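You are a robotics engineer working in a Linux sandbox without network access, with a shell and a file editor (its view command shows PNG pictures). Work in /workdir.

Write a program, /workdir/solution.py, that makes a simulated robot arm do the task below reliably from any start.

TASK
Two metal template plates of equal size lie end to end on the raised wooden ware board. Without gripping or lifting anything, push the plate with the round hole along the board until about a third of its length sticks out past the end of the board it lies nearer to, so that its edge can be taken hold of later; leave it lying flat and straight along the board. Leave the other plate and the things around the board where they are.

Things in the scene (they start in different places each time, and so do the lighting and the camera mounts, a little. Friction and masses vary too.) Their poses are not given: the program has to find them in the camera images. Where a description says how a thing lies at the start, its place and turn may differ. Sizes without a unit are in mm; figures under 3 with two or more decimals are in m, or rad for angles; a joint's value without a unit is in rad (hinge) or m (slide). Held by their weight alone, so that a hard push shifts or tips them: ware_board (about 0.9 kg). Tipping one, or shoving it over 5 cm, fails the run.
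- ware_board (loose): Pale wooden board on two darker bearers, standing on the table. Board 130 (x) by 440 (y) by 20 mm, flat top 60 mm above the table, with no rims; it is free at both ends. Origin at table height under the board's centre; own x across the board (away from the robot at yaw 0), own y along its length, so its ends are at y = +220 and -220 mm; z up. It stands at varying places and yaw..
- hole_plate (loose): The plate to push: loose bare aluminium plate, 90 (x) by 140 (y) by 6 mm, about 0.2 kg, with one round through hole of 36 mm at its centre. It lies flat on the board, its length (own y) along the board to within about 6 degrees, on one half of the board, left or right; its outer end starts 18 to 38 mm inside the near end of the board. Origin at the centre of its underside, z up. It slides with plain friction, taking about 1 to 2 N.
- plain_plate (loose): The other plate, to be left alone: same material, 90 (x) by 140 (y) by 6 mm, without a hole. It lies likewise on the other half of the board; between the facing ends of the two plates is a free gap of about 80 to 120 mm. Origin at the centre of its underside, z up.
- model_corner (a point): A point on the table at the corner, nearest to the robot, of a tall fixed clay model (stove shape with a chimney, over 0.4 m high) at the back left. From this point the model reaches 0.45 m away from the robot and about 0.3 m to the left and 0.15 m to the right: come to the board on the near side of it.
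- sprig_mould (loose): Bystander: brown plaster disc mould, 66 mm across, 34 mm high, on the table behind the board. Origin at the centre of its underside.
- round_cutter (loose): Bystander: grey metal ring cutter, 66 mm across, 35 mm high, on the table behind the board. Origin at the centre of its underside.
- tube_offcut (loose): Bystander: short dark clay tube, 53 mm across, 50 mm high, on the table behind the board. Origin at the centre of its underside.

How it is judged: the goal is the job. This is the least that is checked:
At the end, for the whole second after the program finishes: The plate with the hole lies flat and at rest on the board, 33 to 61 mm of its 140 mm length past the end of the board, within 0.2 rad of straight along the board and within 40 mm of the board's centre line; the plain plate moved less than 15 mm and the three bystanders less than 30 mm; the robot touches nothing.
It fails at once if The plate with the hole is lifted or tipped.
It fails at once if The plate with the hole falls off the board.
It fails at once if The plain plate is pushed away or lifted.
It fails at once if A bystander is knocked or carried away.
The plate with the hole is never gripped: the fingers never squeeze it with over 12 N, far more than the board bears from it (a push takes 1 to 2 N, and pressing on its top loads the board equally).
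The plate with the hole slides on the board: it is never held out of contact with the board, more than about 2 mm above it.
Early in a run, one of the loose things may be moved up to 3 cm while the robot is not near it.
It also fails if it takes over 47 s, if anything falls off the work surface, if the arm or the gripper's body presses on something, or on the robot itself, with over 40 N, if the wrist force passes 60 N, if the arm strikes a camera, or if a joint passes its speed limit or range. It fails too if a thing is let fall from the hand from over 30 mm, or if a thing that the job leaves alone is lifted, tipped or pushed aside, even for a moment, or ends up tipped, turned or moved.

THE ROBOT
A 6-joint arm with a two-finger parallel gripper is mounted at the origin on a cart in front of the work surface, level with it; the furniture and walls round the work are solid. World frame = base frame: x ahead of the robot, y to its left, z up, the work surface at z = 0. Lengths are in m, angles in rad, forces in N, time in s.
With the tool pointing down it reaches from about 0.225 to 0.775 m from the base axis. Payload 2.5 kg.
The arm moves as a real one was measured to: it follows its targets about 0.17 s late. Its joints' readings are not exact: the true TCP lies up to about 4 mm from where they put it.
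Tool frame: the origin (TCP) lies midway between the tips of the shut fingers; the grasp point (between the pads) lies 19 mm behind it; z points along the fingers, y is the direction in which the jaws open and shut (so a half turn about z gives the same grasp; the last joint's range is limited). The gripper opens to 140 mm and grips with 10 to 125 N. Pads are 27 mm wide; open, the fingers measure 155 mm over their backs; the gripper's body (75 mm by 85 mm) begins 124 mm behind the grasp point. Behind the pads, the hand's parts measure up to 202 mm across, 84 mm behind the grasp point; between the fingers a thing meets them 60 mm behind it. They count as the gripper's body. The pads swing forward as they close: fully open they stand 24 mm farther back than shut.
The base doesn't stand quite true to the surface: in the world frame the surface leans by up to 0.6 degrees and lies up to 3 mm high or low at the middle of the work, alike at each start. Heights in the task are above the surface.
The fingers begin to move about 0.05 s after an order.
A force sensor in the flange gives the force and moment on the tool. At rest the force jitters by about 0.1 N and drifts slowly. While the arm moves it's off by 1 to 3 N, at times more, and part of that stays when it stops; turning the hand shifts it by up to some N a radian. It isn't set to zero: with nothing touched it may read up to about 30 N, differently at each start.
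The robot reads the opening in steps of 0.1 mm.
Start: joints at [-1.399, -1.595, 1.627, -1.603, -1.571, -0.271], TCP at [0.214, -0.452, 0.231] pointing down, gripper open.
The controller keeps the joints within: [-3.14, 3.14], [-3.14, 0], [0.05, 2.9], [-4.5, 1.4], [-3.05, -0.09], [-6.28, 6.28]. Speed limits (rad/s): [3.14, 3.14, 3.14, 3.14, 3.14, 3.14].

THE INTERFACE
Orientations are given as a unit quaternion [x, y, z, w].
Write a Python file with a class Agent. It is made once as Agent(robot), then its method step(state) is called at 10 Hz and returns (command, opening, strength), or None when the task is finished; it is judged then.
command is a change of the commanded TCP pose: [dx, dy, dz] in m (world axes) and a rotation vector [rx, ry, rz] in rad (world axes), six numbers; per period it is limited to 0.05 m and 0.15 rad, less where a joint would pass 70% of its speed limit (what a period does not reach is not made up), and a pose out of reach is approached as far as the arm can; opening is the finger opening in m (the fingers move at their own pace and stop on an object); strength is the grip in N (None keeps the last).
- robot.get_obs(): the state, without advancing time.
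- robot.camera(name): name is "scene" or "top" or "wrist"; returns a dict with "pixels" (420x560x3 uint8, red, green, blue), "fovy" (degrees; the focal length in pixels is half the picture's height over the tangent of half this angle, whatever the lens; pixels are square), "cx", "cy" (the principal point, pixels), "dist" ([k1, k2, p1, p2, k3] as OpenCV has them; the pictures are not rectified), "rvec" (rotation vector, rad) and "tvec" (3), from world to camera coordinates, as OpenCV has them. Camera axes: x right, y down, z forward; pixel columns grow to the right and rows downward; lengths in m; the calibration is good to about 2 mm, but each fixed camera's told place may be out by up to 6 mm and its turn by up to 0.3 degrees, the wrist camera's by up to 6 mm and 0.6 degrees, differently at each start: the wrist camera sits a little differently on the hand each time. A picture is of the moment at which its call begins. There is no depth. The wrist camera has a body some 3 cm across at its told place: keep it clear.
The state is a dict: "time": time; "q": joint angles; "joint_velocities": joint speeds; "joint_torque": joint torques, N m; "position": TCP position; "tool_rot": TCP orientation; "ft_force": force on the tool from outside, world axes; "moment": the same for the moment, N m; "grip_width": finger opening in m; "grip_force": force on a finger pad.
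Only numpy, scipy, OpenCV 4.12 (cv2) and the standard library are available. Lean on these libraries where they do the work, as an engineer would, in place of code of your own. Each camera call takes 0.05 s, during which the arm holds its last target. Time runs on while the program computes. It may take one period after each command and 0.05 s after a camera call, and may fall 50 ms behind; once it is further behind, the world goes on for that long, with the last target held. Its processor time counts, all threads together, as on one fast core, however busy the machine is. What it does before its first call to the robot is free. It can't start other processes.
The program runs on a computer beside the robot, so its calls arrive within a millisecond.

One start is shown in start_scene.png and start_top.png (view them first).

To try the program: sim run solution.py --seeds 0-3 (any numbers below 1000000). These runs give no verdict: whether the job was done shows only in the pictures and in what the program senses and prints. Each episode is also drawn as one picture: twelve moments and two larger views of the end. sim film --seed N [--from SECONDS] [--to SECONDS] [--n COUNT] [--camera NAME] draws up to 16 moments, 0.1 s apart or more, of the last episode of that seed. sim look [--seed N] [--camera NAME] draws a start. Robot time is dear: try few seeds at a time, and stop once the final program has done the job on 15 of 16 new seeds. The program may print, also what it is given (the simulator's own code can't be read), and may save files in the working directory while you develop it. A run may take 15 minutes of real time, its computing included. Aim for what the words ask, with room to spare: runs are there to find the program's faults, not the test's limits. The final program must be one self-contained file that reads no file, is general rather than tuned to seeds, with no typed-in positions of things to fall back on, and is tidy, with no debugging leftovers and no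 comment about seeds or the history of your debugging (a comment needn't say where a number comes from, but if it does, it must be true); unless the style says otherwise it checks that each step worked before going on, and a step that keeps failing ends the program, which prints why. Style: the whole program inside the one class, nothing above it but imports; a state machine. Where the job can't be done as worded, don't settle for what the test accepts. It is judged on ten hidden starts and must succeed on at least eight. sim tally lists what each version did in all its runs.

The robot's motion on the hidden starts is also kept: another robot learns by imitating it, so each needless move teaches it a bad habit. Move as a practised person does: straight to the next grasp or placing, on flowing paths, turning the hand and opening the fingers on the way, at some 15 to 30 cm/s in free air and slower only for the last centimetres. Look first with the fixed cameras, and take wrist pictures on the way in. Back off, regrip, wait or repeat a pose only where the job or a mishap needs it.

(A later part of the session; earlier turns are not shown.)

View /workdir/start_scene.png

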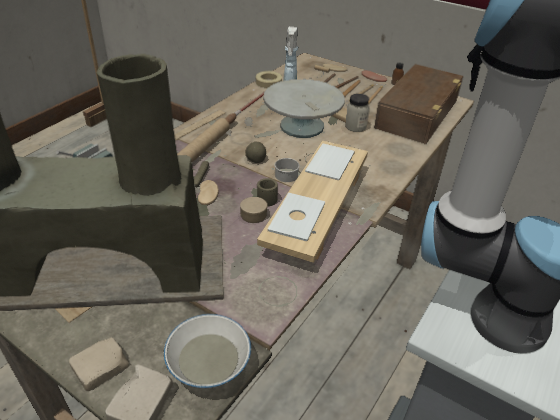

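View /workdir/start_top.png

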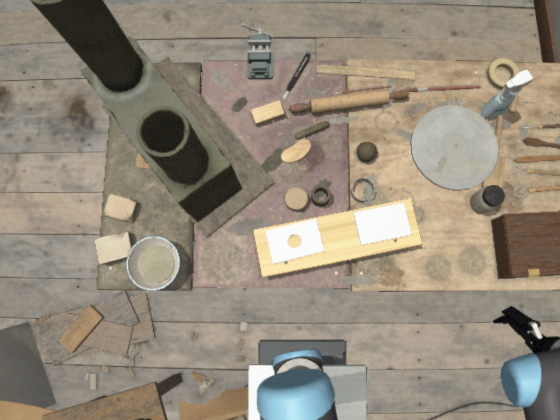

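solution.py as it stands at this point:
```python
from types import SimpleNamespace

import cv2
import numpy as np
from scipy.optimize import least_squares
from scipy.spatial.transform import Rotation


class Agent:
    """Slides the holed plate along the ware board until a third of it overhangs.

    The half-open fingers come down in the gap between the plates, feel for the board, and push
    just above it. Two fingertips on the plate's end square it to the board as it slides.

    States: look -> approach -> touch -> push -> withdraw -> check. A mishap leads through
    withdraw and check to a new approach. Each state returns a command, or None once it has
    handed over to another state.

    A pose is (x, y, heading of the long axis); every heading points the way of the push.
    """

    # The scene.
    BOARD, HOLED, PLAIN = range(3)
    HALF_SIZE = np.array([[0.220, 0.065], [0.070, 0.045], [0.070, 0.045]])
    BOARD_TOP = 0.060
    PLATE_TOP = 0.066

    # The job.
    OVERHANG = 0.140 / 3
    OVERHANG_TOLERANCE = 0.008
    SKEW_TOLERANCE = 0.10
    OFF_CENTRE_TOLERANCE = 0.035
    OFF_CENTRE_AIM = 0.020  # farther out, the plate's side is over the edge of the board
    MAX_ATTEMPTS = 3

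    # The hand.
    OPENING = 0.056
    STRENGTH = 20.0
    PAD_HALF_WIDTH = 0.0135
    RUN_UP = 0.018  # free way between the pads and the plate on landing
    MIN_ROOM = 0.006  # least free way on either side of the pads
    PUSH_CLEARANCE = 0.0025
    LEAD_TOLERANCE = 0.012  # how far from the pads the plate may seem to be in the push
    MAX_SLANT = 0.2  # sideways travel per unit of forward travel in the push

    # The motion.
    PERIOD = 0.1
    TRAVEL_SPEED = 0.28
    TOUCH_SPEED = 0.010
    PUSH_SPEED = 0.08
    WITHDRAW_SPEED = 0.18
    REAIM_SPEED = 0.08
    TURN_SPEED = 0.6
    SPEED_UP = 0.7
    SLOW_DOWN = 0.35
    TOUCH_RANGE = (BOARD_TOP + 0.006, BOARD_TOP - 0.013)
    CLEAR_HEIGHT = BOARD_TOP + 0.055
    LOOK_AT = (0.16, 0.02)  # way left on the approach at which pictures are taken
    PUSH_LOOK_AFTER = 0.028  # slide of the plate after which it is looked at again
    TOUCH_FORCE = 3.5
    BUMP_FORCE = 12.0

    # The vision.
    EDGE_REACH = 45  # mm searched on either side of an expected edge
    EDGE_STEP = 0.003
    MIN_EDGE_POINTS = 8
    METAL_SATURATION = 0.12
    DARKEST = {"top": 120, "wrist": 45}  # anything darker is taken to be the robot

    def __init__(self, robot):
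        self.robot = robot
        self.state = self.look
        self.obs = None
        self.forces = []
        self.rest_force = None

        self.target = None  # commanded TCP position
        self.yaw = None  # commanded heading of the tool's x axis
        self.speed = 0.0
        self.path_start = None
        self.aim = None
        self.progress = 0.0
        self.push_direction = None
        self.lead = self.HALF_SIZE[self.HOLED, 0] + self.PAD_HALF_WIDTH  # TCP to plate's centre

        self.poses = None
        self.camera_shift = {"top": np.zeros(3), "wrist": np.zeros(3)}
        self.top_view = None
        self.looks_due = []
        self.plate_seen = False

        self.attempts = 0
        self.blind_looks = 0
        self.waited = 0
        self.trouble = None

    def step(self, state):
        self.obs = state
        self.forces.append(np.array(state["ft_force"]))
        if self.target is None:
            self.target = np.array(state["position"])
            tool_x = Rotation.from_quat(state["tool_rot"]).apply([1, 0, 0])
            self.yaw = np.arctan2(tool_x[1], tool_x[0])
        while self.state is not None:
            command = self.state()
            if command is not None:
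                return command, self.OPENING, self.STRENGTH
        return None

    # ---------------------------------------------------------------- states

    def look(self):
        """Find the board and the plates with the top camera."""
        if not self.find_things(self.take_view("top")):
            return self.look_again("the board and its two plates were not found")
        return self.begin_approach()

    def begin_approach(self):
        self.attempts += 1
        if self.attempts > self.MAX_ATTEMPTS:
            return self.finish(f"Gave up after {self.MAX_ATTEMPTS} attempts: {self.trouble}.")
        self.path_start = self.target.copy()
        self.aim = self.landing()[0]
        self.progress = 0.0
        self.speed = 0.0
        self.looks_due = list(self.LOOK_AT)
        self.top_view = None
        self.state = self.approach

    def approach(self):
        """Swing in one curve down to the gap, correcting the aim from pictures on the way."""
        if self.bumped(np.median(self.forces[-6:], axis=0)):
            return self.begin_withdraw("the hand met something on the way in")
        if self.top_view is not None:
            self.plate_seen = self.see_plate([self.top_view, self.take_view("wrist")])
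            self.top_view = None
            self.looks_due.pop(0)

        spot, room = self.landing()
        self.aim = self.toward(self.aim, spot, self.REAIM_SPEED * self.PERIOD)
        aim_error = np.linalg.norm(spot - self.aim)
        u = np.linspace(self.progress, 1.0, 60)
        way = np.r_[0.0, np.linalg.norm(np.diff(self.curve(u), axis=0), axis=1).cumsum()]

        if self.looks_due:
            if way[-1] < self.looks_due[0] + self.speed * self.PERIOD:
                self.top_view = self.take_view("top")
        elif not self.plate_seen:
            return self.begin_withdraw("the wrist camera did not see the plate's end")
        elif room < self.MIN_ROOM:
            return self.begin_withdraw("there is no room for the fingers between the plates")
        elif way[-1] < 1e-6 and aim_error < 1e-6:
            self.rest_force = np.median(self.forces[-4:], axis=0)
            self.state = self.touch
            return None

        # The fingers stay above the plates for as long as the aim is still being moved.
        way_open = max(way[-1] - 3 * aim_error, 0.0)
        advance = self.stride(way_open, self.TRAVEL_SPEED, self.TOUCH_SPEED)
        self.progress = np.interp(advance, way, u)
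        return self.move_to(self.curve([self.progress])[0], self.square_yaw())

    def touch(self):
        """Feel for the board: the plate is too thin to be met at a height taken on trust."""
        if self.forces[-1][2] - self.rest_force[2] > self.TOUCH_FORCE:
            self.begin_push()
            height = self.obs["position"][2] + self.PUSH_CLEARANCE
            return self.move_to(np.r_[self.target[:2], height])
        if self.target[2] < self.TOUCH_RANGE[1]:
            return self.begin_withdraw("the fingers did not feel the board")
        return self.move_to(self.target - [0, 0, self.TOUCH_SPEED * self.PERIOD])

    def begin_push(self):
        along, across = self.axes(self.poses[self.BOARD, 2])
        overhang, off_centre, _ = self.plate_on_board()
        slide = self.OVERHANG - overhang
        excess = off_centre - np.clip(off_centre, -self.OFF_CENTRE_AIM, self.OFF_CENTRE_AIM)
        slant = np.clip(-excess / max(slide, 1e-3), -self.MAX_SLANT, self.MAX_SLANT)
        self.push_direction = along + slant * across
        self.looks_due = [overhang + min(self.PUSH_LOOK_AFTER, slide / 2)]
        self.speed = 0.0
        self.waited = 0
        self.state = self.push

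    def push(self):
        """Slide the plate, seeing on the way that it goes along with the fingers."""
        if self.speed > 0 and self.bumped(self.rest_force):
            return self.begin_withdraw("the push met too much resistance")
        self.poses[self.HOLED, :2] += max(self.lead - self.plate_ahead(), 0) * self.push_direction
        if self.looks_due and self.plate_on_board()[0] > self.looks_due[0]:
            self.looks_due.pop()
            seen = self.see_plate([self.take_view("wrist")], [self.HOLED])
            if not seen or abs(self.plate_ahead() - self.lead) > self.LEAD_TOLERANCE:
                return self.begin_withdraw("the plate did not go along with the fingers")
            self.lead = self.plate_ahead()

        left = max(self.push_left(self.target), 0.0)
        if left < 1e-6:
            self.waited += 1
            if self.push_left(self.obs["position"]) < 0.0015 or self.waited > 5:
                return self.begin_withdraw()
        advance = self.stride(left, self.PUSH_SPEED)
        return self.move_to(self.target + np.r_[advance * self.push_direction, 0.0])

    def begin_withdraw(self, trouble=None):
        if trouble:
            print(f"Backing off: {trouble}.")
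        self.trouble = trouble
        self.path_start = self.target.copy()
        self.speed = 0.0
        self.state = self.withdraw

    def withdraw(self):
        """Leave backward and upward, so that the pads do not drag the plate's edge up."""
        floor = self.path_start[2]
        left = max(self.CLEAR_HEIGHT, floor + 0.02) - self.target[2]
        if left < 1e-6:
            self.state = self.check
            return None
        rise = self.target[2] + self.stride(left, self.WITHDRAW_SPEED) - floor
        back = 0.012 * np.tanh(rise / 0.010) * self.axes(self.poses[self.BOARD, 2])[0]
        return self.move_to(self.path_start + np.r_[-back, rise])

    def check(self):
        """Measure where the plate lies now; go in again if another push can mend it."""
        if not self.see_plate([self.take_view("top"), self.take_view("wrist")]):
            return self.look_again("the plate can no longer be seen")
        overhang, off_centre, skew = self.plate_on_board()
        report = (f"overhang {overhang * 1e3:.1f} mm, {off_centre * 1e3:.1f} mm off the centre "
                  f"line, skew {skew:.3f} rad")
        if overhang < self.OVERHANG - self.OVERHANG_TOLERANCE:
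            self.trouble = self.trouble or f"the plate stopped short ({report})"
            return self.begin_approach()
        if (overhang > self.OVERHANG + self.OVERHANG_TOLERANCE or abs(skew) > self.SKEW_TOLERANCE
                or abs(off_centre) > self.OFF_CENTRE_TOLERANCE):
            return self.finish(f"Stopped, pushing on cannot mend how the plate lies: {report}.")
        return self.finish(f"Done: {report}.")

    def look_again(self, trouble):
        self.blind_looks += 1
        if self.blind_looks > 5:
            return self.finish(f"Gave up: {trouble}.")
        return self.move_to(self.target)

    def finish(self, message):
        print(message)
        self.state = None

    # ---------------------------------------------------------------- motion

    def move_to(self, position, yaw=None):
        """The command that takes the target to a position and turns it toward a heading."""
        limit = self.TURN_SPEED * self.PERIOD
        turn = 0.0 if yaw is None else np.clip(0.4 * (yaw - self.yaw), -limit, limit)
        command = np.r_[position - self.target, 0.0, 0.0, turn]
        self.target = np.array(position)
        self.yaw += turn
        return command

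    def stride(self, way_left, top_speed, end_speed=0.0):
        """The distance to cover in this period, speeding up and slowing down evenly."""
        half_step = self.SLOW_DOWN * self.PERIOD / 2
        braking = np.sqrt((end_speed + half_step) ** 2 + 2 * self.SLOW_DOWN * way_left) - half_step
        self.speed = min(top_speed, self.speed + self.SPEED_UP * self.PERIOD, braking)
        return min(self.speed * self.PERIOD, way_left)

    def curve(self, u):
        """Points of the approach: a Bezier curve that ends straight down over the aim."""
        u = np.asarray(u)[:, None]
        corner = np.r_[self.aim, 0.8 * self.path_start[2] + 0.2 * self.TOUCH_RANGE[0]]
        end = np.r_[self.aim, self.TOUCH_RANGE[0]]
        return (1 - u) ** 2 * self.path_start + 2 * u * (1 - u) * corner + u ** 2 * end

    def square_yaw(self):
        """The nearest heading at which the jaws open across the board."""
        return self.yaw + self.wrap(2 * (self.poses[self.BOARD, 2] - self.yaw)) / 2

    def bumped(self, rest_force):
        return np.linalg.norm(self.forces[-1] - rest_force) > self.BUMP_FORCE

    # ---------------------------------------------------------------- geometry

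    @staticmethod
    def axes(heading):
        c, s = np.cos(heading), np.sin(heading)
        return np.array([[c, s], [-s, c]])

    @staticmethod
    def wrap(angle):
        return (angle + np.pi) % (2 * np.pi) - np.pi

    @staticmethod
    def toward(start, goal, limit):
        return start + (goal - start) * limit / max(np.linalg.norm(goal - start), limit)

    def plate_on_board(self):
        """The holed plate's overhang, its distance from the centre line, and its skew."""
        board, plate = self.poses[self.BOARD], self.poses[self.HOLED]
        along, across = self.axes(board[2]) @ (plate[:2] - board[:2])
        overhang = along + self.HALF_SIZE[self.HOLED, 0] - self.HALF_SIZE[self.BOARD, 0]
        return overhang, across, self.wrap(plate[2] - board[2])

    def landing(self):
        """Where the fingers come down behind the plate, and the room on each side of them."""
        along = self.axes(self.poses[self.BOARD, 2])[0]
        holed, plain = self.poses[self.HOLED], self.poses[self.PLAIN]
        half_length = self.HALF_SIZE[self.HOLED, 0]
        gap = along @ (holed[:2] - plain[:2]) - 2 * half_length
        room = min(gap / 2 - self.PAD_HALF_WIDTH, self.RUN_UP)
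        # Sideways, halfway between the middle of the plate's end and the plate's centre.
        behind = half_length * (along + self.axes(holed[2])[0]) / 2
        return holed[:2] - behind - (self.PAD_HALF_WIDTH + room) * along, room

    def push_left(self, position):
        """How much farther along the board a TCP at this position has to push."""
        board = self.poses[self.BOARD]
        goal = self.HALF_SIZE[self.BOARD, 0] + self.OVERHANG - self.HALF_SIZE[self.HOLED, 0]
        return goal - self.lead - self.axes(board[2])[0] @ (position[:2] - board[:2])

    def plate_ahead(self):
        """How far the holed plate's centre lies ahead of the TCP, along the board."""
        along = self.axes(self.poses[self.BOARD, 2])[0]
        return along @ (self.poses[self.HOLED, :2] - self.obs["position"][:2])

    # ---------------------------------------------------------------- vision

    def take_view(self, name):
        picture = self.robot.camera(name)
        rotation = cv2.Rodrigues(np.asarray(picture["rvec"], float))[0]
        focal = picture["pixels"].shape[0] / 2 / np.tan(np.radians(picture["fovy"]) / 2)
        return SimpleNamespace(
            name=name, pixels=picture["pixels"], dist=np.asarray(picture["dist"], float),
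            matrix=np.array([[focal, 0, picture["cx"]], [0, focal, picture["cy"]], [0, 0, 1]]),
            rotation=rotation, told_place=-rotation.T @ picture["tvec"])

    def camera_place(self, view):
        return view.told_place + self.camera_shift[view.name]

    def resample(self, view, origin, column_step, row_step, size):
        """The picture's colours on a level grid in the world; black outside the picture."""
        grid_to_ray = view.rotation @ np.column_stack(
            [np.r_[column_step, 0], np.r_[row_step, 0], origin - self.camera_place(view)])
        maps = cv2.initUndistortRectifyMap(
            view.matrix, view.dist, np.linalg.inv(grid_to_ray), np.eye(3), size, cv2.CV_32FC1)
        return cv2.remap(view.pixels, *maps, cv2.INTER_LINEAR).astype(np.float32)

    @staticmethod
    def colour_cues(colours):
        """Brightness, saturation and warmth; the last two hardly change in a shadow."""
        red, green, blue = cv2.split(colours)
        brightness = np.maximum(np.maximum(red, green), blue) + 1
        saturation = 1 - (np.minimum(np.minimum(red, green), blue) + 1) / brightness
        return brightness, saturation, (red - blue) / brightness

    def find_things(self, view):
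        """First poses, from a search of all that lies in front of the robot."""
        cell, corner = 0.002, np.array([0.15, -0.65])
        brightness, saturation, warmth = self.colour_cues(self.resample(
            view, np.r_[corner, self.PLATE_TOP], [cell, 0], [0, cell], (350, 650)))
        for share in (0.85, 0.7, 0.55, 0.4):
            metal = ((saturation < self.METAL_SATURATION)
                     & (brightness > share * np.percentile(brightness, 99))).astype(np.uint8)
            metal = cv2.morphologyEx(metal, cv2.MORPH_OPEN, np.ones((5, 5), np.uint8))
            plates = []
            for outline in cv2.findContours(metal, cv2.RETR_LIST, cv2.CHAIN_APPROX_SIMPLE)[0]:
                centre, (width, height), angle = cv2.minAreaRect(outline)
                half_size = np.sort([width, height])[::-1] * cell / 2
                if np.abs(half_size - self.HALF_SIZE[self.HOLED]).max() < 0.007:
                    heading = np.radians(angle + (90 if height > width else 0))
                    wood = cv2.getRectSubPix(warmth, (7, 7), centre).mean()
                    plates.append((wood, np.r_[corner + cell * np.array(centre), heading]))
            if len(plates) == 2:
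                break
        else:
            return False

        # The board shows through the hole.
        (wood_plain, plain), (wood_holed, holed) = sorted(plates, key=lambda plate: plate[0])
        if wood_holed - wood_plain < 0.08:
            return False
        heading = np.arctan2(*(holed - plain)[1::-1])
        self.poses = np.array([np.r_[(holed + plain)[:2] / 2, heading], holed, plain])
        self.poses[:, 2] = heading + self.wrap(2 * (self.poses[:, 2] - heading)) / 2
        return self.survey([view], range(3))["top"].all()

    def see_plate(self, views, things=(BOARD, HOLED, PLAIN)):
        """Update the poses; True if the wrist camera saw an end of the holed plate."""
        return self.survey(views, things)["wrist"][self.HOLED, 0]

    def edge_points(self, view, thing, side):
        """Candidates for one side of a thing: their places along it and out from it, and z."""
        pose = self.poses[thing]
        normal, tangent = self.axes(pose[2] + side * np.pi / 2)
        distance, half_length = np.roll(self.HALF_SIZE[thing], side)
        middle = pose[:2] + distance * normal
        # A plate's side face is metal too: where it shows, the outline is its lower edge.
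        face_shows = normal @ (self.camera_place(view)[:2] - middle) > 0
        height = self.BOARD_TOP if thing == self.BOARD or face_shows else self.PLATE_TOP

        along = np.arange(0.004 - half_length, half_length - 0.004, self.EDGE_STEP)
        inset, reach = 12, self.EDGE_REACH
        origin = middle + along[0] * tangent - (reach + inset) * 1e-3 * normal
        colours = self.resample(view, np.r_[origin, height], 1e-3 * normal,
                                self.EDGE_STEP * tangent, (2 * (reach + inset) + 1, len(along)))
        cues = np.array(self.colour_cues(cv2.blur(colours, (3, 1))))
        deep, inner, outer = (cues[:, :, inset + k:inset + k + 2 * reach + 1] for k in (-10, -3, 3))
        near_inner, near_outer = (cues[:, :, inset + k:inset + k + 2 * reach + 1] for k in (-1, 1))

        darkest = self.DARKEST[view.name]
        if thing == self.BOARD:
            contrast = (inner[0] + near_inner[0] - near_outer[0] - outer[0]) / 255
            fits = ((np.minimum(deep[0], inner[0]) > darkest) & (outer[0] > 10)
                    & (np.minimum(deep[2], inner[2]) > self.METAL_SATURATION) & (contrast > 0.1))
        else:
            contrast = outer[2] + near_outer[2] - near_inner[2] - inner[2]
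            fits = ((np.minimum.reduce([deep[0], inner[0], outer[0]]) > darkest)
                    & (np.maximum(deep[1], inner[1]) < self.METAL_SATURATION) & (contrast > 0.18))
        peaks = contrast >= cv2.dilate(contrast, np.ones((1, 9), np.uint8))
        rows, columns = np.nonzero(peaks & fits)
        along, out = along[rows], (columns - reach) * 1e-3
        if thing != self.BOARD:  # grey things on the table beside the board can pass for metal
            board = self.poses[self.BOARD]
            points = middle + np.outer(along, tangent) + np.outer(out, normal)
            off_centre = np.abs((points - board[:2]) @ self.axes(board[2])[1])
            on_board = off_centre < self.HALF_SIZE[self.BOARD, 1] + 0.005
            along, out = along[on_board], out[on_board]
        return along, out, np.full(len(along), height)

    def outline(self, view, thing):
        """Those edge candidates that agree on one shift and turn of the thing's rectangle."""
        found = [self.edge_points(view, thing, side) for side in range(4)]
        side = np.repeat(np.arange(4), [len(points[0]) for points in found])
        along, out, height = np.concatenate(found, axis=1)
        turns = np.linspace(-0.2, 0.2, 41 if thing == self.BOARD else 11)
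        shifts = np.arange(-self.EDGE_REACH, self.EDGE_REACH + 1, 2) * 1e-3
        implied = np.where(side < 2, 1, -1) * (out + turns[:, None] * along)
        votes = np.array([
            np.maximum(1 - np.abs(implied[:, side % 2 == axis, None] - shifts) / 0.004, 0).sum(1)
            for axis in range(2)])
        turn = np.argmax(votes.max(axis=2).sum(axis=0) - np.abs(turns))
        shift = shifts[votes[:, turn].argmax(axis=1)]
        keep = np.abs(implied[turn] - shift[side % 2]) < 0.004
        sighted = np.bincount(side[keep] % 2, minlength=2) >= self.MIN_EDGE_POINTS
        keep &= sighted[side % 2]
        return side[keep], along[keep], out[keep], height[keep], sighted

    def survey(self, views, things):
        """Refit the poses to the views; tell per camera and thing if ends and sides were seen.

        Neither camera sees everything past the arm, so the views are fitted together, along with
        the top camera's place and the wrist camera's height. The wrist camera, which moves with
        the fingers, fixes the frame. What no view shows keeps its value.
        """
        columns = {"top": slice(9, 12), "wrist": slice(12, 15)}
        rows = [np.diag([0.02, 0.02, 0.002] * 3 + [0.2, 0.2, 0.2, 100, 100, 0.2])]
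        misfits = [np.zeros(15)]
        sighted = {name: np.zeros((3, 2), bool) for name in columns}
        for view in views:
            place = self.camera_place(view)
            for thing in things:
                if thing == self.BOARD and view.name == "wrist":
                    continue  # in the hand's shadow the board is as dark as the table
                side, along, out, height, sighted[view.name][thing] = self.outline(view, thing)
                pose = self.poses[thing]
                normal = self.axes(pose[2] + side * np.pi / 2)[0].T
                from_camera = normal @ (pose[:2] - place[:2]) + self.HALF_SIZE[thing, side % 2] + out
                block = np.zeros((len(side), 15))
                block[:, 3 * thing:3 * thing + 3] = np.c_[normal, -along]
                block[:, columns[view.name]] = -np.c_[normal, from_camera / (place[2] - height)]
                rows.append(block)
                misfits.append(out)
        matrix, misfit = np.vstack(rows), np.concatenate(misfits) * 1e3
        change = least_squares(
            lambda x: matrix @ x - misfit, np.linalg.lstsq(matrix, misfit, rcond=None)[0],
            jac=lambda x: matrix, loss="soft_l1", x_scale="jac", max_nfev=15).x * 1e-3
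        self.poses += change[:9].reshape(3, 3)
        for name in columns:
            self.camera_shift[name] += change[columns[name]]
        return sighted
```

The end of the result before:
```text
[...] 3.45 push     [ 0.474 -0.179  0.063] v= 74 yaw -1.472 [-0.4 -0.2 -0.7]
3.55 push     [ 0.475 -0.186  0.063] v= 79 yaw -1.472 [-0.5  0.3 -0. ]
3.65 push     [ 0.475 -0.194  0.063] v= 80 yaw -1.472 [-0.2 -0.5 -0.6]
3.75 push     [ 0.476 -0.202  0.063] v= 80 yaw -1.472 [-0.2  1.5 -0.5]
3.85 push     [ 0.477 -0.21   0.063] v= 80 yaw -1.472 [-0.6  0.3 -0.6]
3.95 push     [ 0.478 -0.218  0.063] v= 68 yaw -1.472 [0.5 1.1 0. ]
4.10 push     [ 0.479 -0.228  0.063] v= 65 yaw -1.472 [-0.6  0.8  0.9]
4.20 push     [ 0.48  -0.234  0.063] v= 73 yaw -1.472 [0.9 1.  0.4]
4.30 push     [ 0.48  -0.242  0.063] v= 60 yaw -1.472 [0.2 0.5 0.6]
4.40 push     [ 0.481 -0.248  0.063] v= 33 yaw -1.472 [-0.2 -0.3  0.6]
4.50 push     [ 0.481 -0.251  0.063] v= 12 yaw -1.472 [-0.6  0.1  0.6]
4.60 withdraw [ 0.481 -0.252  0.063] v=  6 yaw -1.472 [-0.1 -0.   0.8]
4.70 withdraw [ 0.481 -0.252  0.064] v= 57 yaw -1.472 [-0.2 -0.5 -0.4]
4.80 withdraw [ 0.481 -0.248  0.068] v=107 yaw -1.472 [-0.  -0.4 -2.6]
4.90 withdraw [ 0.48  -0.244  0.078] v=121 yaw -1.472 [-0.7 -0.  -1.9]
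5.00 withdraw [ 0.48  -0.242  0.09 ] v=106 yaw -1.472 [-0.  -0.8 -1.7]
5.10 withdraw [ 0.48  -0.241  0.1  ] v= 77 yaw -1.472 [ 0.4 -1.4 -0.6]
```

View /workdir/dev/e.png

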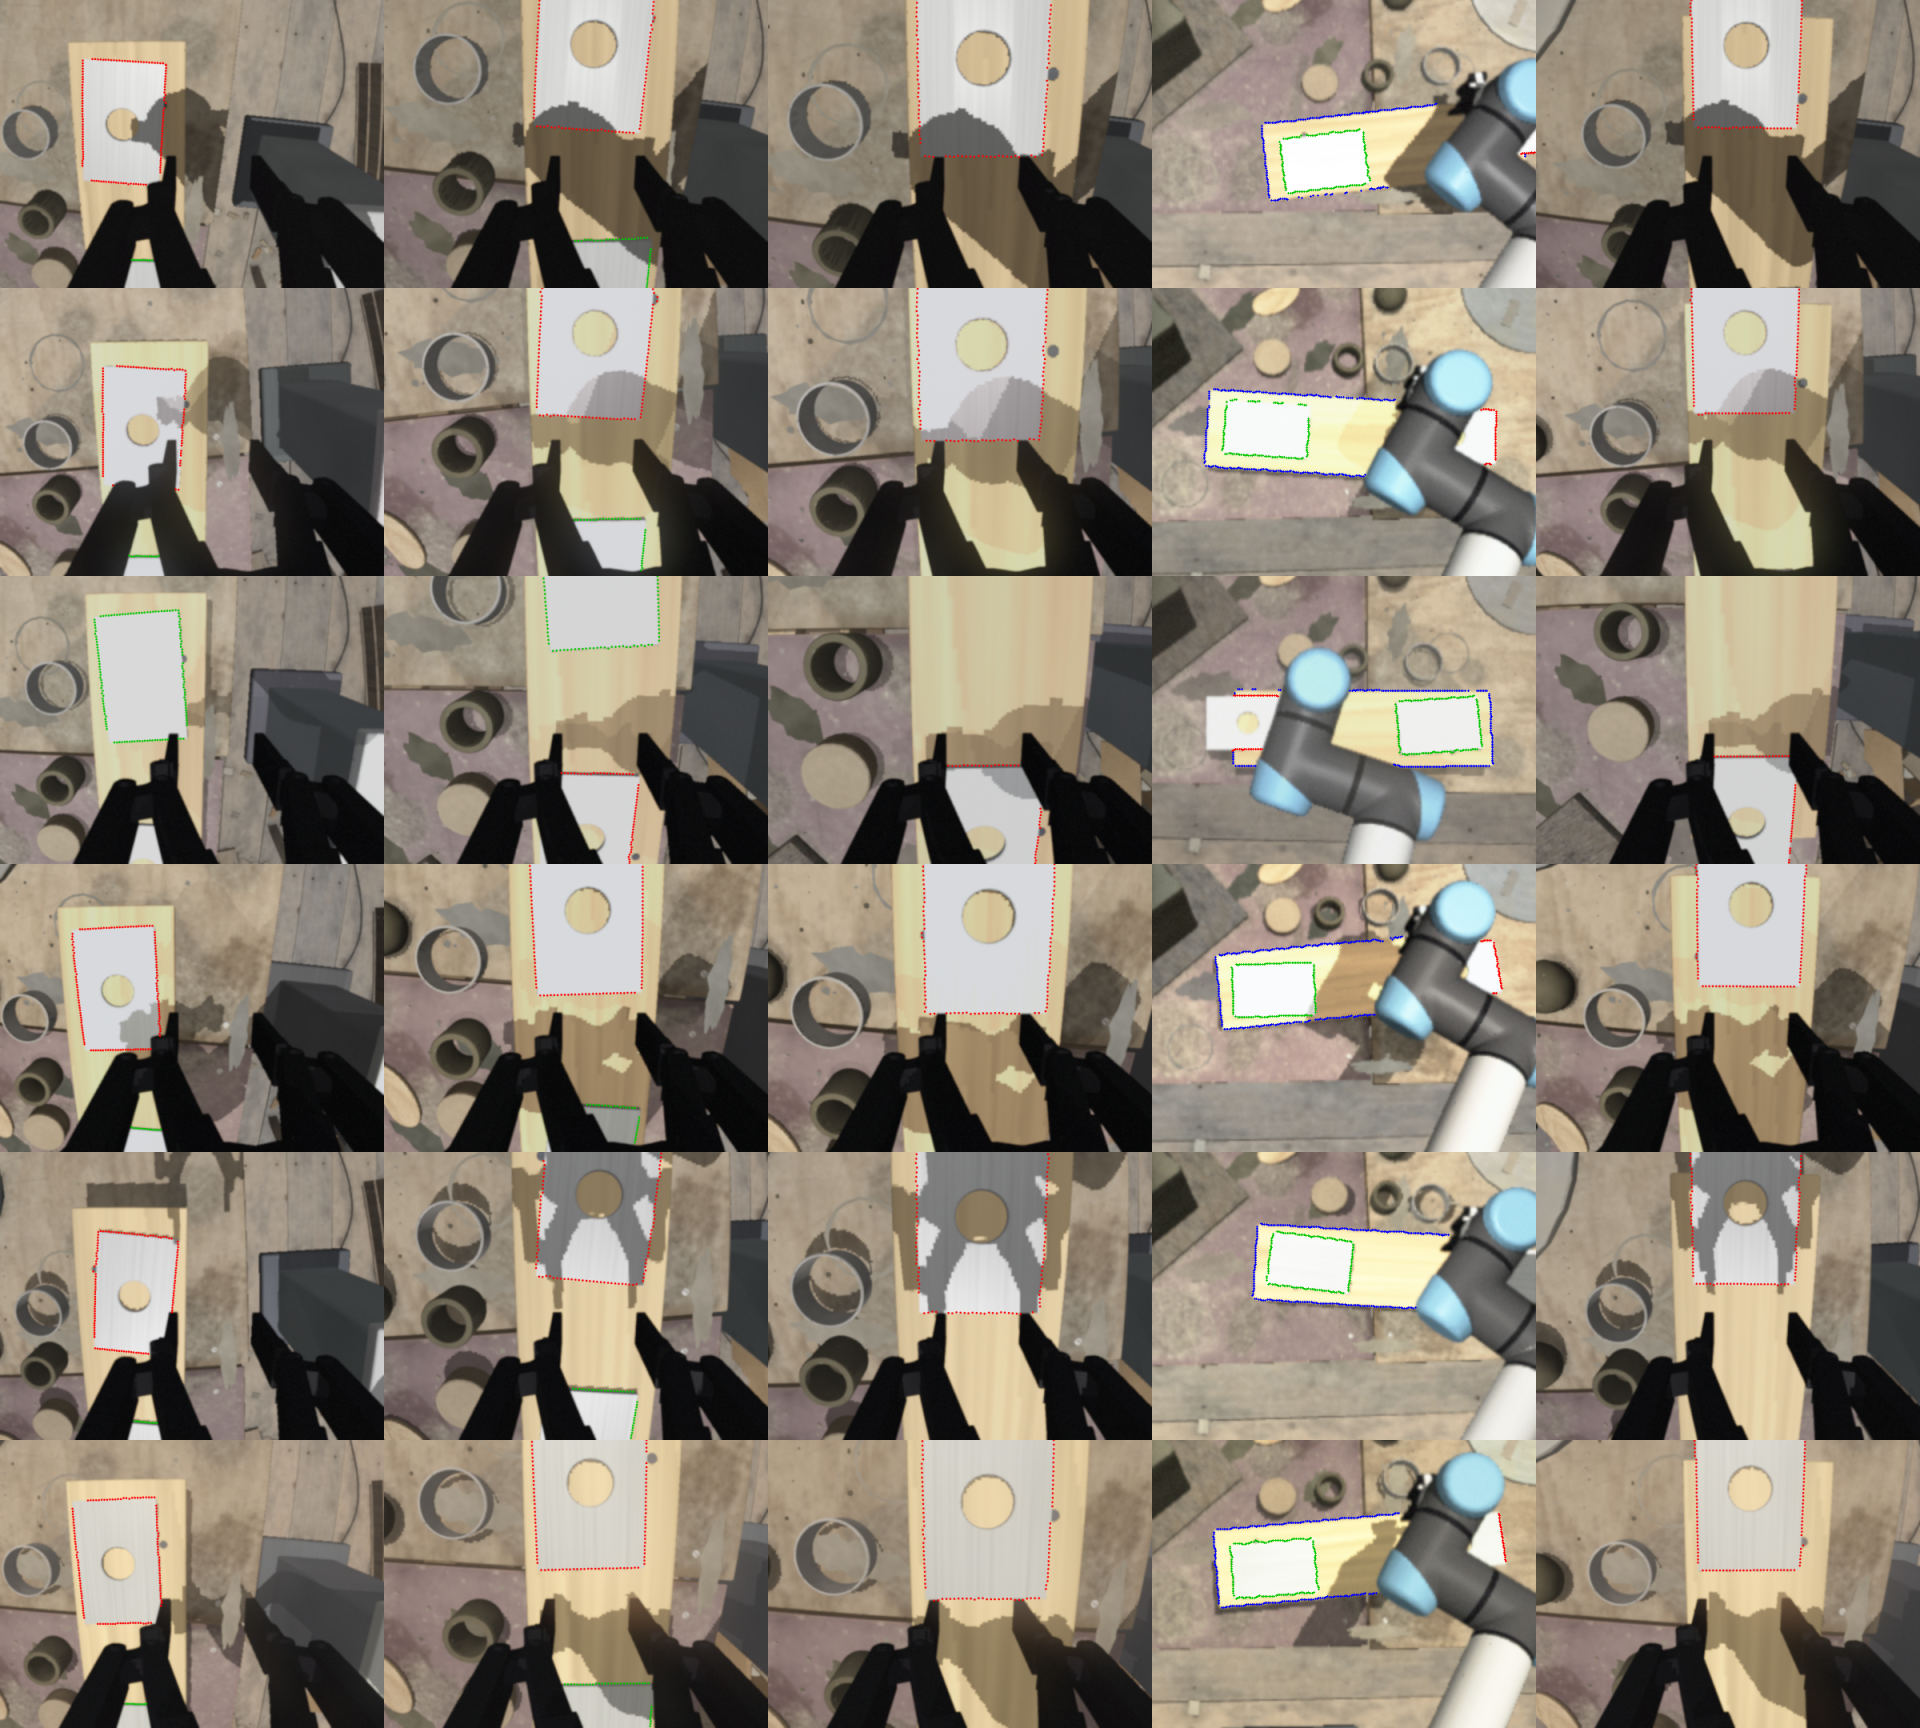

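```bash
cd /workdir; python3 - <<'E'
s=open('solution.py').read()
def rep(a,b):
    global s
    assert s.count(a)==1,a
    s=s.replace(a,b)
def between(a,b,new):
    global s
    i=s.index(a); j=s.index(b,i); s=s[:i]+new+s[j:]
between("    def begin_withdraw","    def check",'''    def begin_withdraw(self, trouble=None):
        if trouble:
            print(f"Backing off: {trouble}.")
        self.trouble = trouble
        self.back_off = self.BACK_OFF if self.state == self.push else 0.0
        self.path_start = self.target.copy()
        self.progress = 0.0
        self.speed = 0.0
        self.state = self.withdraw

    def withdraw(self):
        """Leave upward; after a push backward first, lest the pads drag the plate's edge up."""
        left = max(self.CLEAR_HEIGHT - self.path_start[2], 0.02) + self.back_off - self.progress
        if left < 1e-6:
            self.state = self.check
            return None
        self.progress += self.stride(left, self.WITHDRAW_SPEED)
        back = self.back_off * np.tanh(self.progress / self.BACK_OFF)
        along = self.axes(self.poses[self.BOARD, 2])[0]
        return self.move_to(self.path_start + np.r_[-back * along, self.progress - back])

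''')
rep("    MAX_SLANT = 0.2","    BACK_OFF = 0.012\n    MAX_SLANT = 0.2")
rep("        self.push_direction = None\n","        self.back_off = 0.0\n        self.push_direction = None\n")
rep("TOUCH_FORCE = 3.5","TOUCH_FORCE = 3.0")
rep("< 0.0015 or","< 0.001 or")
open('solution.py','w').write(s)
E
cat > dev/pert.py <<'E'
import pickle,glob,numpy as np,sys,cv2
sys.path[:0]=['.']; from solution import Agent; from types import SimpleNamespace as NS
np.set_printoptions(precision=1,suppress=True,linewidth=200)
rng=np.random.default_rng(0); res={}
for f in sorted(glob.glob('dev/run_*')):
    log,views=pickle.load(open(f,'rb'))
    def go(i0,which,d):
        a=Agent(None); a.poses=views[i0][2].copy(); a.camera_shift={k:v.copy() for k,v in views[i0][3].items()}
        a.poses[which]+=d
        for obs,vs,_,_,th in views[i0:3]: ok=a.see_plate([NS(**v) for v in vs],th)
        return np.r_[a.landing()[0],a.plate_on_board()[0],a.poses[0]]*1e3,ok
    for i0 in(1,2):
        ref,_=go(i0,[0],np.zeros(3))
        for which in([0],[1],[2],[0,1,2]):
            for ang in np.arange(8)*np.pi/4:
                r,ok=go(i0,which,np.r_[.03*np.cos(ang),.03*np.sin(ang),rng.uniform(-.1,.1)*(which in([1],[2]))])
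                res.setdefault((i0,str(which)),[]).append(np.r_[np.abs(r-ref),not ok])
    w=views[3][1][0]['pixels'].max(2); print(f,'finger',np.percentile(w[385:,170:220],[50,95]),np.percentile(w[385:,470:520],[50,95]),'darkest ahead',np.percentile(w[150:225,260:360],2))
for k,v in res.items(): print(k,np.max(v,0))
E
OMP_NUM_THREADS=1 python3 dev/pert.py
cat > dev/inj.py <<'E'

Logged=Agent
class Agent(Logged):
    OFF_CENTRE_AIM=0.0
    def begin_push(s):
        s.PUSH_CLEARANCE=0.008 if s.attempts==1 else 0.0025
        super().begin_push()
    def survey(s,views,things):
        o=super().survey(views,things)
        if len(s.views)==2: s.poses[1,:2]+=[.021,.021]
        return o
E
cat solution.py dev/wrap.py dev/inj.py > trial.py; sim run trial.py --seeds 8-9
```

```text
dev/run_18977.pkl finger [130.  210.5] [ 15. 127.] darkest ahead 94.0
dev/run_29765.pkl finger [140. 156.] [ 14. 156.] darkest ahead 147.0
dev/run_50010.pkl finger [120.5 171.1] [11. 54.] darkest ahead 160.0
dev/run_67148.pkl finger [153. 214.] [ 11. 151.] darkest ahead 213.0
dev/run_74792.pkl finger [136. 220.] [ 12. 141.] darkest ahead 119.0
dev/run_87501.pkl finger [138. 148.] [17. 82.] darkest ahead 203.0
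(1, '[0]') [0.2 0.3 0.3 0.5 0.4 1.6 0. ]
(1, '[1]') [0.5 0.7 0.6 0.7 0.8 0.3 0. ]
(1, '[2]') [0.4 0.5 0.3 0.6 0.6 0.4 0. ]
(1, '[0, 1, 2]') [0.6 1.  0.4 0.6 0.9 1.9 0. ]
(2, '[0]') [0.9 0.9 0.5 1.5 1.1 2.3 0. ]
(2, '[1]') [2.7 3.5 2.8 0.6 0.8 0.1 0. ]
(2, '[2]') [0.3 0.7 0.3 1.9 0.8 0.1 0. ]
(2, '[0, 1, 2]') [0.9 1.2 0.9 2.6 1.2 2.3 0. ]
seed 8: ran (12.5 s)
  peaks (forces smoothed over 0.04 s; joint_speed as a share of its limit): {'wrist_N': 22.54, 'joint_speed': 0.37}
  printed:
      0.00 z0.231 moved [ 4.4  4.7 -0.2  0.1  0.   0.2] ovh [-34.2   6.6 -80.6] sh [-0.  -0.  -2.7] [0.] ['111111', '000000']
    0.00 approach z=0.2312 lead=0.0835
      1.50 z0.182 moved [4.9 8.8 5.  9.1 4.9 9.2] ovh [-33.9   6.6 -78.6] sh [ 5.   9.  -3.7] [-2.5] ['111111', '000011']
      2.40 z0.094 moved [ -2.1  -0.5 -23.  -21.   -2.2  -0.5] ovh [-33.4   6.3 -73.3] sh [ 2.8  8.6 -2.8] [-1.8] ['111111', '001111']
    3.05 touch z=0.0693 lead=0.0835
    3.85 push z=0.0599 lead=0.0835
      4.75 z0.068 moved [  0.    0.    0.7 -33.4   0.    0. ] ovh [-34.2   6.6 -90.6] sh [ 2.8  8.6 -2.8] [-2.1] ['000000', '001100']
    Backing off: the plate did not go along with the fingers.
    4.75 withdraw z=0.0679 lead=0.0835
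      5.50 z0.111 moved [-0.4 -1.  -0.1 -0.  -0.6 -1.1] ovh [-33.3   6.2 -80.2] sh [ 2.   7.6 -2. ] [-3.6] ['111111', '001110']
    5.50 approach z=0.1110 lead=0.0835
      5.75 z0.115 moved [-0.2 -0.2 -0.  -0.3 -0.1 -0.2] ovh [-33.5   6.  -81.3] sh [ 1.9  7.3 -2.5] [-3.5] ['111111', '001110']
      6.25 z0.092 moved [0.7 0.7 0.5 0.7 0.7 0.7] ovh [-33.5   6.2 -78.2] sh [ 2.6  8.1 -2.2] [-2.3] ['111111', '001111']
    6.60 touch z=0.0695 lead=0.0835
    7.40 push z=0.0599 lead=0.0835
      8.30 z0.062 moved [ 0.   0.  -5.7  2.6  0.   0. ] ovh [ 2.2  9.  10.8] sh [ 2.6  8.1 -2.2] [-2.8] ['000000', '001100']
    9.05 withdraw z=0.0624 lead=0.0867
      9.75 z0.109 moved [-0.5 -1.4 -0.1  0.4 -0.5 -1.5] ovh [47.7  5.3  7.7] sh [ 2.   6.6 -2.5] [-3.] ['111111', '001100']
    Done: overhang 47.7 mm, 5.3 mm off the centre line, skew 0.008 rad.
    9.75 end z=0.1093 lead=0.0867
    CLEAR VIEW
      11.15 z0.195 moved [-0.2  0.4 -0.2 -1.4 -0.1  0.3] ovh [45.9  5.5  5. ] sh [ 2.   6.6 -4.2] [-3.] ['111111', '000000']
seed 9: ran (12.3 s)
  peaks (forces smoothed over 0.04 s; joint_speed as a share of its limit): {'wrist_N': 26.69, 'joint_speed': 0.31}
  printed:
      0.00 z0.231 moved [ 2.  -1.  -0.6  0.8 -0.6  1.6] ovh [-21.7  -6.2  82.6] sh [-0.  -0.  -6.8] [0.] ['111111', '000000']
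    0.00 approach z=0.2312 lead=0.0835
      1.60 z0.179 moved [-5.9  0.6 -6.2  0.7 -6.   0.2] ovh [-21.6  -6.   84.7] sh [-6.4  0.7 -3.8] [-4.4] ['111111', '000011']
      2.40 z0.095 moved [ -2.1   0.  -23.2 -20.3  -2.1  -0. ] ovh [-20.9  -6.   87.8] sh [-8.9  1.  -2.1] [-3.7] ['111111', '001111']
    3.05 touch z=0.0698 lead=0.0835
    3.85 push z=0.0601 lead=0.0835
      4.75 z0.068 moved [  0.    0.    7.4 -31.6   0.    0. ] ovh [-20.7  -5.1  86.9] sh [-8.9  1.  -2.1] [-4.3] ['000000', '001100']
    Backing off: the plate did not go along with the fingers.
    4.75 withdraw z=0.0682 lead=0.0835
      5.50 z0.111 moved [-1.  -0.7  0.  -0.7 -1.3 -0.8] ovh [-20.9  -6.   90.2] sh [-9.9  0.3 -2.3] [-2.8] ['111111', '001100']
    5.50 approach z=0.1110 lead=0.0835
      5.75 z0.115 moved [ 0.   0.1  0.1 -0.   0.   0.1] ovh [-21.1  -6.1  91.8] sh [-10.    0.3  -2.2] [-3.] ['111111', '001100']
      6.25 z0.092 moved [ 1.3 -0.2  1.  -0.3  1.4 -0. ] ovh [-21.2  -5.9  90.2] sh [-8.5  0.1 -2.9] [-5.7] ['111111', '001111']
    6.50 touch z=0.0746 lead=0.0835
    7.30 push z=0.0601 lead=0.0835
      8.20 z0.063 moved [0.  0.  5.8 1.  0.  0. ] ovh [11.3 -8.9  0.9] sh [-8.5  0.1 -2.9] [-5.5] ['000000', '001100']
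    8.85 withdraw z=0.0626 lead=0.0835
      9.55 z0.109 moved [-0.5 -0.8 -0.1 -0.1 -0.6 -1. ] ovh [46.6 -6.4  1.9] sh [-9.1 -1.  -3.3] [-5.7] ['111111', '001100']
    Done: overhang 46.6 mm, -6.4 mm off the centre line, skew 0.002 rad.
    9.55 end z=0.1094 lead=0.0835
    CLEAR VIEW
      10.95 z0.195 moved [-0.6  0.7 -0.6 -0.7 -0.5  0.7] ovh [45.2 -6.3  3.7] sh [-9.1 -1.  -6.5] [-5.7] ['111111', '000000']
seed 8 drawn, picture: /workdir/pics/film_18_8.png
seed 9 drawn, picture: /workdir/pics/film_18_9.png
2 run
```

```bash
cd /workdir; awk 'length>100{print FILENAME": "FNR" long"}' solution.py; sed -n 1,330p solution.py
```

```text
solution.py: 470 long
from types import SimpleNamespace

import cv2
import numpy as np
from scipy.optimize import least_squares
from scipy.spatial.transform import Rotation


class Agent:
    """Slides the holed plate along the ware board until a third of it overhangs.

    The half-open fingers come down in the gap between the plates, feel for the board, and push
    just above it. Two fingertips on the plate's end square it to the board as it slides.

    States: look -> approach -> touch -> push -> withdraw -> check. A mishap leads through
    withdraw and check to a new approach. Each state returns a command, or None once it has
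    handed over to another state.

    A pose is (x, y, heading of the long axis); every heading points the way of the push.
    """

    # The scene.
    BOARD, HOLED, PLAIN = range(3)
    HALF_SIZE = np.array([[0.220, 0.065], [0.070, 0.045], [0.070, 0.045]])
    BOARD_TOP = 0.060
    PLATE_TOP = 0.066

    # The job.
    OVERHANG = 0.140 / 3
    OVERHANG_TOLERANCE = 0.008
    SKEW_TOLERANCE = 0.10
    OFF_CENTRE_TOLERANCE = 0.035
    OFF_CENTRE_AIM = 0.020  # farther out, the plate's side is over the edge of the board
    MAX_ATTEMPTS = 3

    # The hand.
    OPENING = 0.056
    STRENGTH = 20.0
    PAD_HALF_WIDTH = 0.0135
    RUN_UP = 0.018  # free way between the pads and the plate on landing
    MIN_ROOM = 0.006  # least free way on either side of the pads
    PUSH_CLEARANCE = 0.0025
    LEAD_TOLERANCE = 0.012  # how far from the pads the plate may seem to be in the push
    BACK_OFF = 0.012
    MAX_SLANT = 0.2  # sideways travel per unit of forward travel in the push

    # The motion.
    PERIOD = 0.1
    TRAVEL_SPEED = 0.28
    TOUCH_SPEED = 0.010
    PUSH_SPEED = 0.08
    WITHDRAW_SPEED = 0.18
    REAIM_SPEED = 0.08
    TURN_SPEED = 0.6
    SPEED_UP = 0.7
    SLOW_DOWN = 0.35
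    TOUCH_RANGE = (BOARD_TOP + 0.006, BOARD_TOP - 0.013)
    CLEAR_HEIGHT = BOARD_TOP + 0.055
    LOOK_AT = (0.16, 0.02)  # way left on the approach at which pictures are taken
    PUSH_LOOK_AFTER = 0.028  # slide of the plate after which it is looked at again
    TOUCH_FORCE = 3.0
    BUMP_FORCE = 12.0

    # The vision.
    EDGE_REACH = 45  # mm searched on either side of an expected edge
    EDGE_STEP = 0.003
    MIN_EDGE_POINTS = 8
    METAL_SATURATION = 0.12
    DARKEST = {"top": 120, "wrist": 45}  # anything darker is taken to be the robot

    def __init__(self, robot):
        self.robot = robot
        self.state = self.look
        self.obs = None
        self.forces = []
        self.rest_force = None

        self.target = None  # commanded TCP position
        self.yaw = None  # commanded heading of the tool's x axis
        self.speed = 0.0
        self.path_start = None
        self.aim = None
        self.progress = 0.0
        self.back_off = 0.0
        self.push_direction = None
        self.lead = self.HALF_SIZE[self.HOLED, 0] + self.PAD_HALF_WIDTH  # TCP to plate's centre

        self.poses = None
        self.camera_shift = {"top": np.zeros(3), "wrist": np.zeros(3)}
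        self.top_view = None
        self.looks_due = []
        self.plate_seen = False

        self.attempts = 0
        self.blind_looks = 0
        self.waited = 0
        self.trouble = None

    def step(self, state):
        self.obs = state
        self.forces.append(np.array(state["ft_force"]))
        if self.target is None:
            self.target = np.array(state["position"])
            tool_x = Rotation.from_quat(state["tool_rot"]).apply([1, 0, 0])
            self.yaw = np.arctan2(tool_x[1], tool_x[0])
        while self.state is not None:
            command = self.state()
            if command is not None:
                return command, self.OPENING, self.STRENGTH
        return None

    # ---------------------------------------------------------------- states

    def look(self):
        """Find the board and the plates with the top camera."""
        if not self.find_things(self.take_view("top")):
            return self.look_again("the board and its two plates were not found")
        return self.begin_approach()

    def begin_approach(self):
        self.attempts += 1
        if self.attempts > self.MAX_ATTEMPTS:
            return self.finish(f"Gave up after {self.MAX_ATTEMPTS} attempts: {self.trouble}.")
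        self.path_start = self.target.copy()
        self.aim = self.landing()[0]
        self.progress = 0.0
        self.speed = 0.0
        self.looks_due = list(self.LOOK_AT)
        self.top_view = None
        self.state = self.approach

    def approach(self):
        """Swing in one curve down to the gap, correcting the aim from pictures on the way."""
        if self.bumped(np.median(self.forces[-6:], axis=0)):
            return self.begin_withdraw("the hand met something on the way in")
        if self.top_view is not None:
            self.plate_seen = self.see_plate([self.top_view, self.take_view("wrist")])
            self.top_view = None
            self.looks_due.pop(0)

        spot, room = self.landing()
        self.aim = self.toward(self.aim, spot, self.REAIM_SPEED * self.PERIOD)
        aim_error = np.linalg.norm(spot - self.aim)
        u = np.linspace(self.progress, 1.0, 60)
        way = np.r_[0.0, np.linalg.norm(np.diff(self.curve(u), axis=0), axis=1).cumsum()]

        if self.looks_due:
            if way[-1] < self.looks_due[0] + self.speed * self.PERIOD:
                self.top_view = self.take_view("top")
        elif not self.plate_seen:
            return self.begin_withdraw("the wrist camera did not see the plate's end")
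        elif room < self.MIN_ROOM:
            return self.begin_withdraw("there is no room for the fingers between the plates")
        elif way[-1] < 1e-6 and aim_error < 1e-6:
            self.rest_force = np.median(self.forces[-4:], axis=0)
            self.state = self.touch
            return None

        # The fingers stay above the plates for as long as the aim is still being moved.
        way_open = max(way[-1] - 3 * aim_error, 0.0)
        advance = self.stride(way_open, self.TRAVEL_SPEED, self.TOUCH_SPEED)
        self.progress = np.interp(advance, way, u)
        return self.move_to(self.curve([self.progress])[0], self.square_yaw())

    def touch(self):
        """Feel for the board: the plate is too thin to be met at a height taken on trust."""
        if self.forces[-1][2] - self.rest_force[2] > self.TOUCH_FORCE:
            self.begin_push()
            height = self.obs["position"][2] + self.PUSH_CLEARANCE
            return self.move_to(np.r_[self.target[:2], height])
        if self.target[2] < self.TOUCH_RANGE[1]:
            return self.begin_withdraw("the fingers did not feel the board")
        return self.move_to(self.target - [0, 0, self.TOUCH_SPEED * self.PERIOD])

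    def begin_push(self):
        along, across = self.axes(self.poses[self.BOARD, 2])
        overhang, off_centre, _ = self.plate_on_board()
        slide = self.OVERHANG - overhang
        excess = off_centre - np.clip(off_centre, -self.OFF_CENTRE_AIM, self.OFF_CENTRE_AIM)
        slant = np.clip(-excess / max(slide, 1e-3), -self.MAX_SLANT, self.MAX_SLANT)
        self.push_direction = along + slant * across
        self.looks_due = [overhang + min(self.PUSH_LOOK_AFTER, slide / 2)]
        self.speed = 0.0
        self.waited = 0
        self.state = self.push

    def push(self):
        """Slide the plate, seeing on the way that it goes along with the fingers."""
        if self.speed > 0 and self.bumped(self.rest_force):
            return self.begin_withdraw("the push met too much resistance")
        self.poses[self.HOLED, :2] += max(self.lead - self.plate_ahead(), 0) * self.push_direction
        if self.looks_due and self.plate_on_board()[0] > self.looks_due[0]:
            self.looks_due.pop()
            seen = self.see_plate([self.take_view("wrist")], [self.HOLED])
            if not seen or abs(self.plate_ahead() - self.lead) > self.LEAD_TOLERANCE:
                return self.begin_withdraw("the plate did not go along with the fingers")
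            self.lead = self.plate_ahead()

        left = max(self.push_left(self.target), 0.0)
        if left < 1e-6:
            self.waited += 1
            if self.push_left(self.obs["position"]) < 0.001 or self.waited > 5:
                return self.begin_withdraw()
        advance = self.stride(left, self.PUSH_SPEED)
        return self.move_to(self.target + np.r_[advance * self.push_direction, 0.0])

    def begin_withdraw(self, trouble=None):
        if trouble:
            print(f"Backing off: {trouble}.")
        self.trouble = trouble
        self.back_off = self.BACK_OFF if self.state == self.push else 0.0
        self.path_start = self.target.copy()
        self.progress = 0.0
        self.speed = 0.0
        self.state = self.withdraw

    def withdraw(self):
        """Leave upward; after a push backward first, lest the pads drag the plate's edge up."""
        left = max(self.CLEAR_HEIGHT - self.path_start[2], 0.02) + self.back_off - self.progress
        if left < 1e-6:
            self.state = self.check
            return None
        self.progress += self.stride(left, self.WITHDRAW_SPEED)
        back = self.back_off * np.tanh(self.progress / self.BACK_OFF)
        along = self.axes(self.poses[self.BOARD, 2])[0]
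        return self.move_to(self.path_start + np.r_[-back * along, self.progress - back])

    def check(self):
        """Measure where the plate lies now; go in again if another push can mend it."""
        if not self.see_plate([self.take_view("top"), self.take_view("wrist")]):
            return self.look_again("the plate can no longer be seen")
        overhang, off_centre, skew = self.plate_on_board()
        report = (f"overhang {overhang * 1e3:.1f} mm, {off_centre * 1e3:.1f} mm off the centre "
                  f"line, skew {skew:.3f} rad")
        if overhang < self.OVERHANG - self.OVERHANG_TOLERANCE:
            self.trouble = self.trouble or f"the plate stopped short ({report})"
            return self.begin_approach()
        if (overhang > self.OVERHANG + self.OVERHANG_TOLERANCE or abs(skew) > self.SKEW_TOLERANCE
                or abs(off_centre) > self.OFF_CENTRE_TOLERANCE):
            return self.finish(f"Stopped, pushing on cannot mend how the plate lies: {report}.")
        return self.finish(f"Done: {report}.")

    def look_again(self, trouble):
        self.blind_looks += 1
        if self.blind_looks > 5:
            return self.finish(f"Gave up: {trouble}.")
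        return self.move_to(self.target)

    def finish(self, message):
        print(message)
        self.state = None

    # ---------------------------------------------------------------- motion

    def move_to(self, position, yaw=None):
        """The command that takes the target to a position and turns it toward a heading."""
        limit = self.TURN_SPEED * self.PERIOD
        turn = 0.0 if yaw is None else np.clip(0.4 * (yaw - self.yaw), -limit, limit)
        command = np.r_[position - self.target, 0.0, 0.0, turn]
        self.target = np.array(position)
        self.yaw += turn
        return command

    def stride(self, way_left, top_speed, end_speed=0.0):
        """The distance to cover in this period, speeding up and slowing down evenly."""
        half_step = self.SLOW_DOWN * self.PERIOD / 2
        braking = np.sqrt((end_speed + half_step) ** 2 + 2 * self.SLOW_DOWN * way_left) - half_step
        self.speed = min(top_speed, self.speed + self.SPEED_UP * self.PERIOD, braking)
        return min(self.speed * self.PERIOD, way_left)

    def curve(self, u):
        """Points of the approach: a Bezier curve that ends straight down over the aim."""
        u = np.asarray(u)[:, None]
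        corner = np.r_[self.aim, 0.8 * self.path_start[2] + 0.2 * self.TOUCH_RANGE[0]]
        end = np.r_[self.aim, self.TOUCH_RANGE[0]]
        return (1 - u) ** 2 * self.path_start + 2 * u * (1 - u) * corner + u ** 2 * end

    def square_yaw(self):
        """The nearest heading at which the jaws open across the board."""
        return self.yaw + self.wrap(2 * (self.poses[self.BOARD, 2] - self.yaw)) / 2

    def bumped(self, rest_force):
        return np.linalg.norm(self.forces[-1] - rest_force) > self.BUMP_FORCE

    # ---------------------------------------------------------------- geometry

    @staticmethod
    def axes(heading):
        c, s = np.cos(heading), np.sin(heading)
        return np.array([[c, s], [-s, c]])

    @staticmethod
    def wrap(angle):
        return (angle + np.pi) % (2 * np.pi) - np.pi

    @staticmethod
    def toward(start, goal, limit):
        return start + (goal - start) * limit / max(np.linalg.norm(goal - start), limit)

    def plate_on_board(self):
        """The holed plate's overhang, its distance from the centre line, and its skew."""
        board, plate = self.poses[self.BOARD], self.poses[self.HOLED]
        along, across = self.axes(board[2]) @ (plate[:2] - board[:2])
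        overhang = along + self.HALF_SIZE[self.HOLED, 0] - self.HALF_SIZE[self.BOARD, 0]
        return overhang, across, self.wrap(plate[2] - board[2])

    def landing(self):
        """Where the fingers come down behind the plate, and the room on each side of them."""
        along = self.axes(self.poses[self.BOARD, 2])[0]
        holed, plain = self.poses[self.HOLED], self.poses[self.PLAIN]
        half_length = self.HALF_SIZE[self.HOLED, 0]
        gap = along @ (holed[:2] - plain[:2]) - 2 * half_length
        room = min(gap / 2 - self.PAD_HALF_WIDTH, self.RUN_UP)
        # Sideways, halfway between the middle of the plate's end and the plate's centre.
        behind = half_length * (along + self.axes(holed[2])[0]) / 2
        return holed[:2] - behind - (self.PAD_HALF_WIDTH + room) * along, room

    def push_left(self, position):
        """How much farther along the board a TCP at this position has to push."""
        board = self.poses[self.BOARD]
        goal = self.HALF_SIZE[self.BOARD, 0] + self.OVERHANG - self.HALF_SIZE[self.HOLED, 0]
        return goal - self.lead - self.axes(board[2])[0] @ (position[:2] - board[:2])

    def plate_ahead(self):
        """How far the holed plate's centre lies ahead of the TCP, along the board."""
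        along = self.axes(self.poses[self.BOARD, 2])[0]
        return along @ (self.poses[self.HOLED, :2] - self.obs["position"][:2])

    # ---------------------------------------------------------------- vision
```

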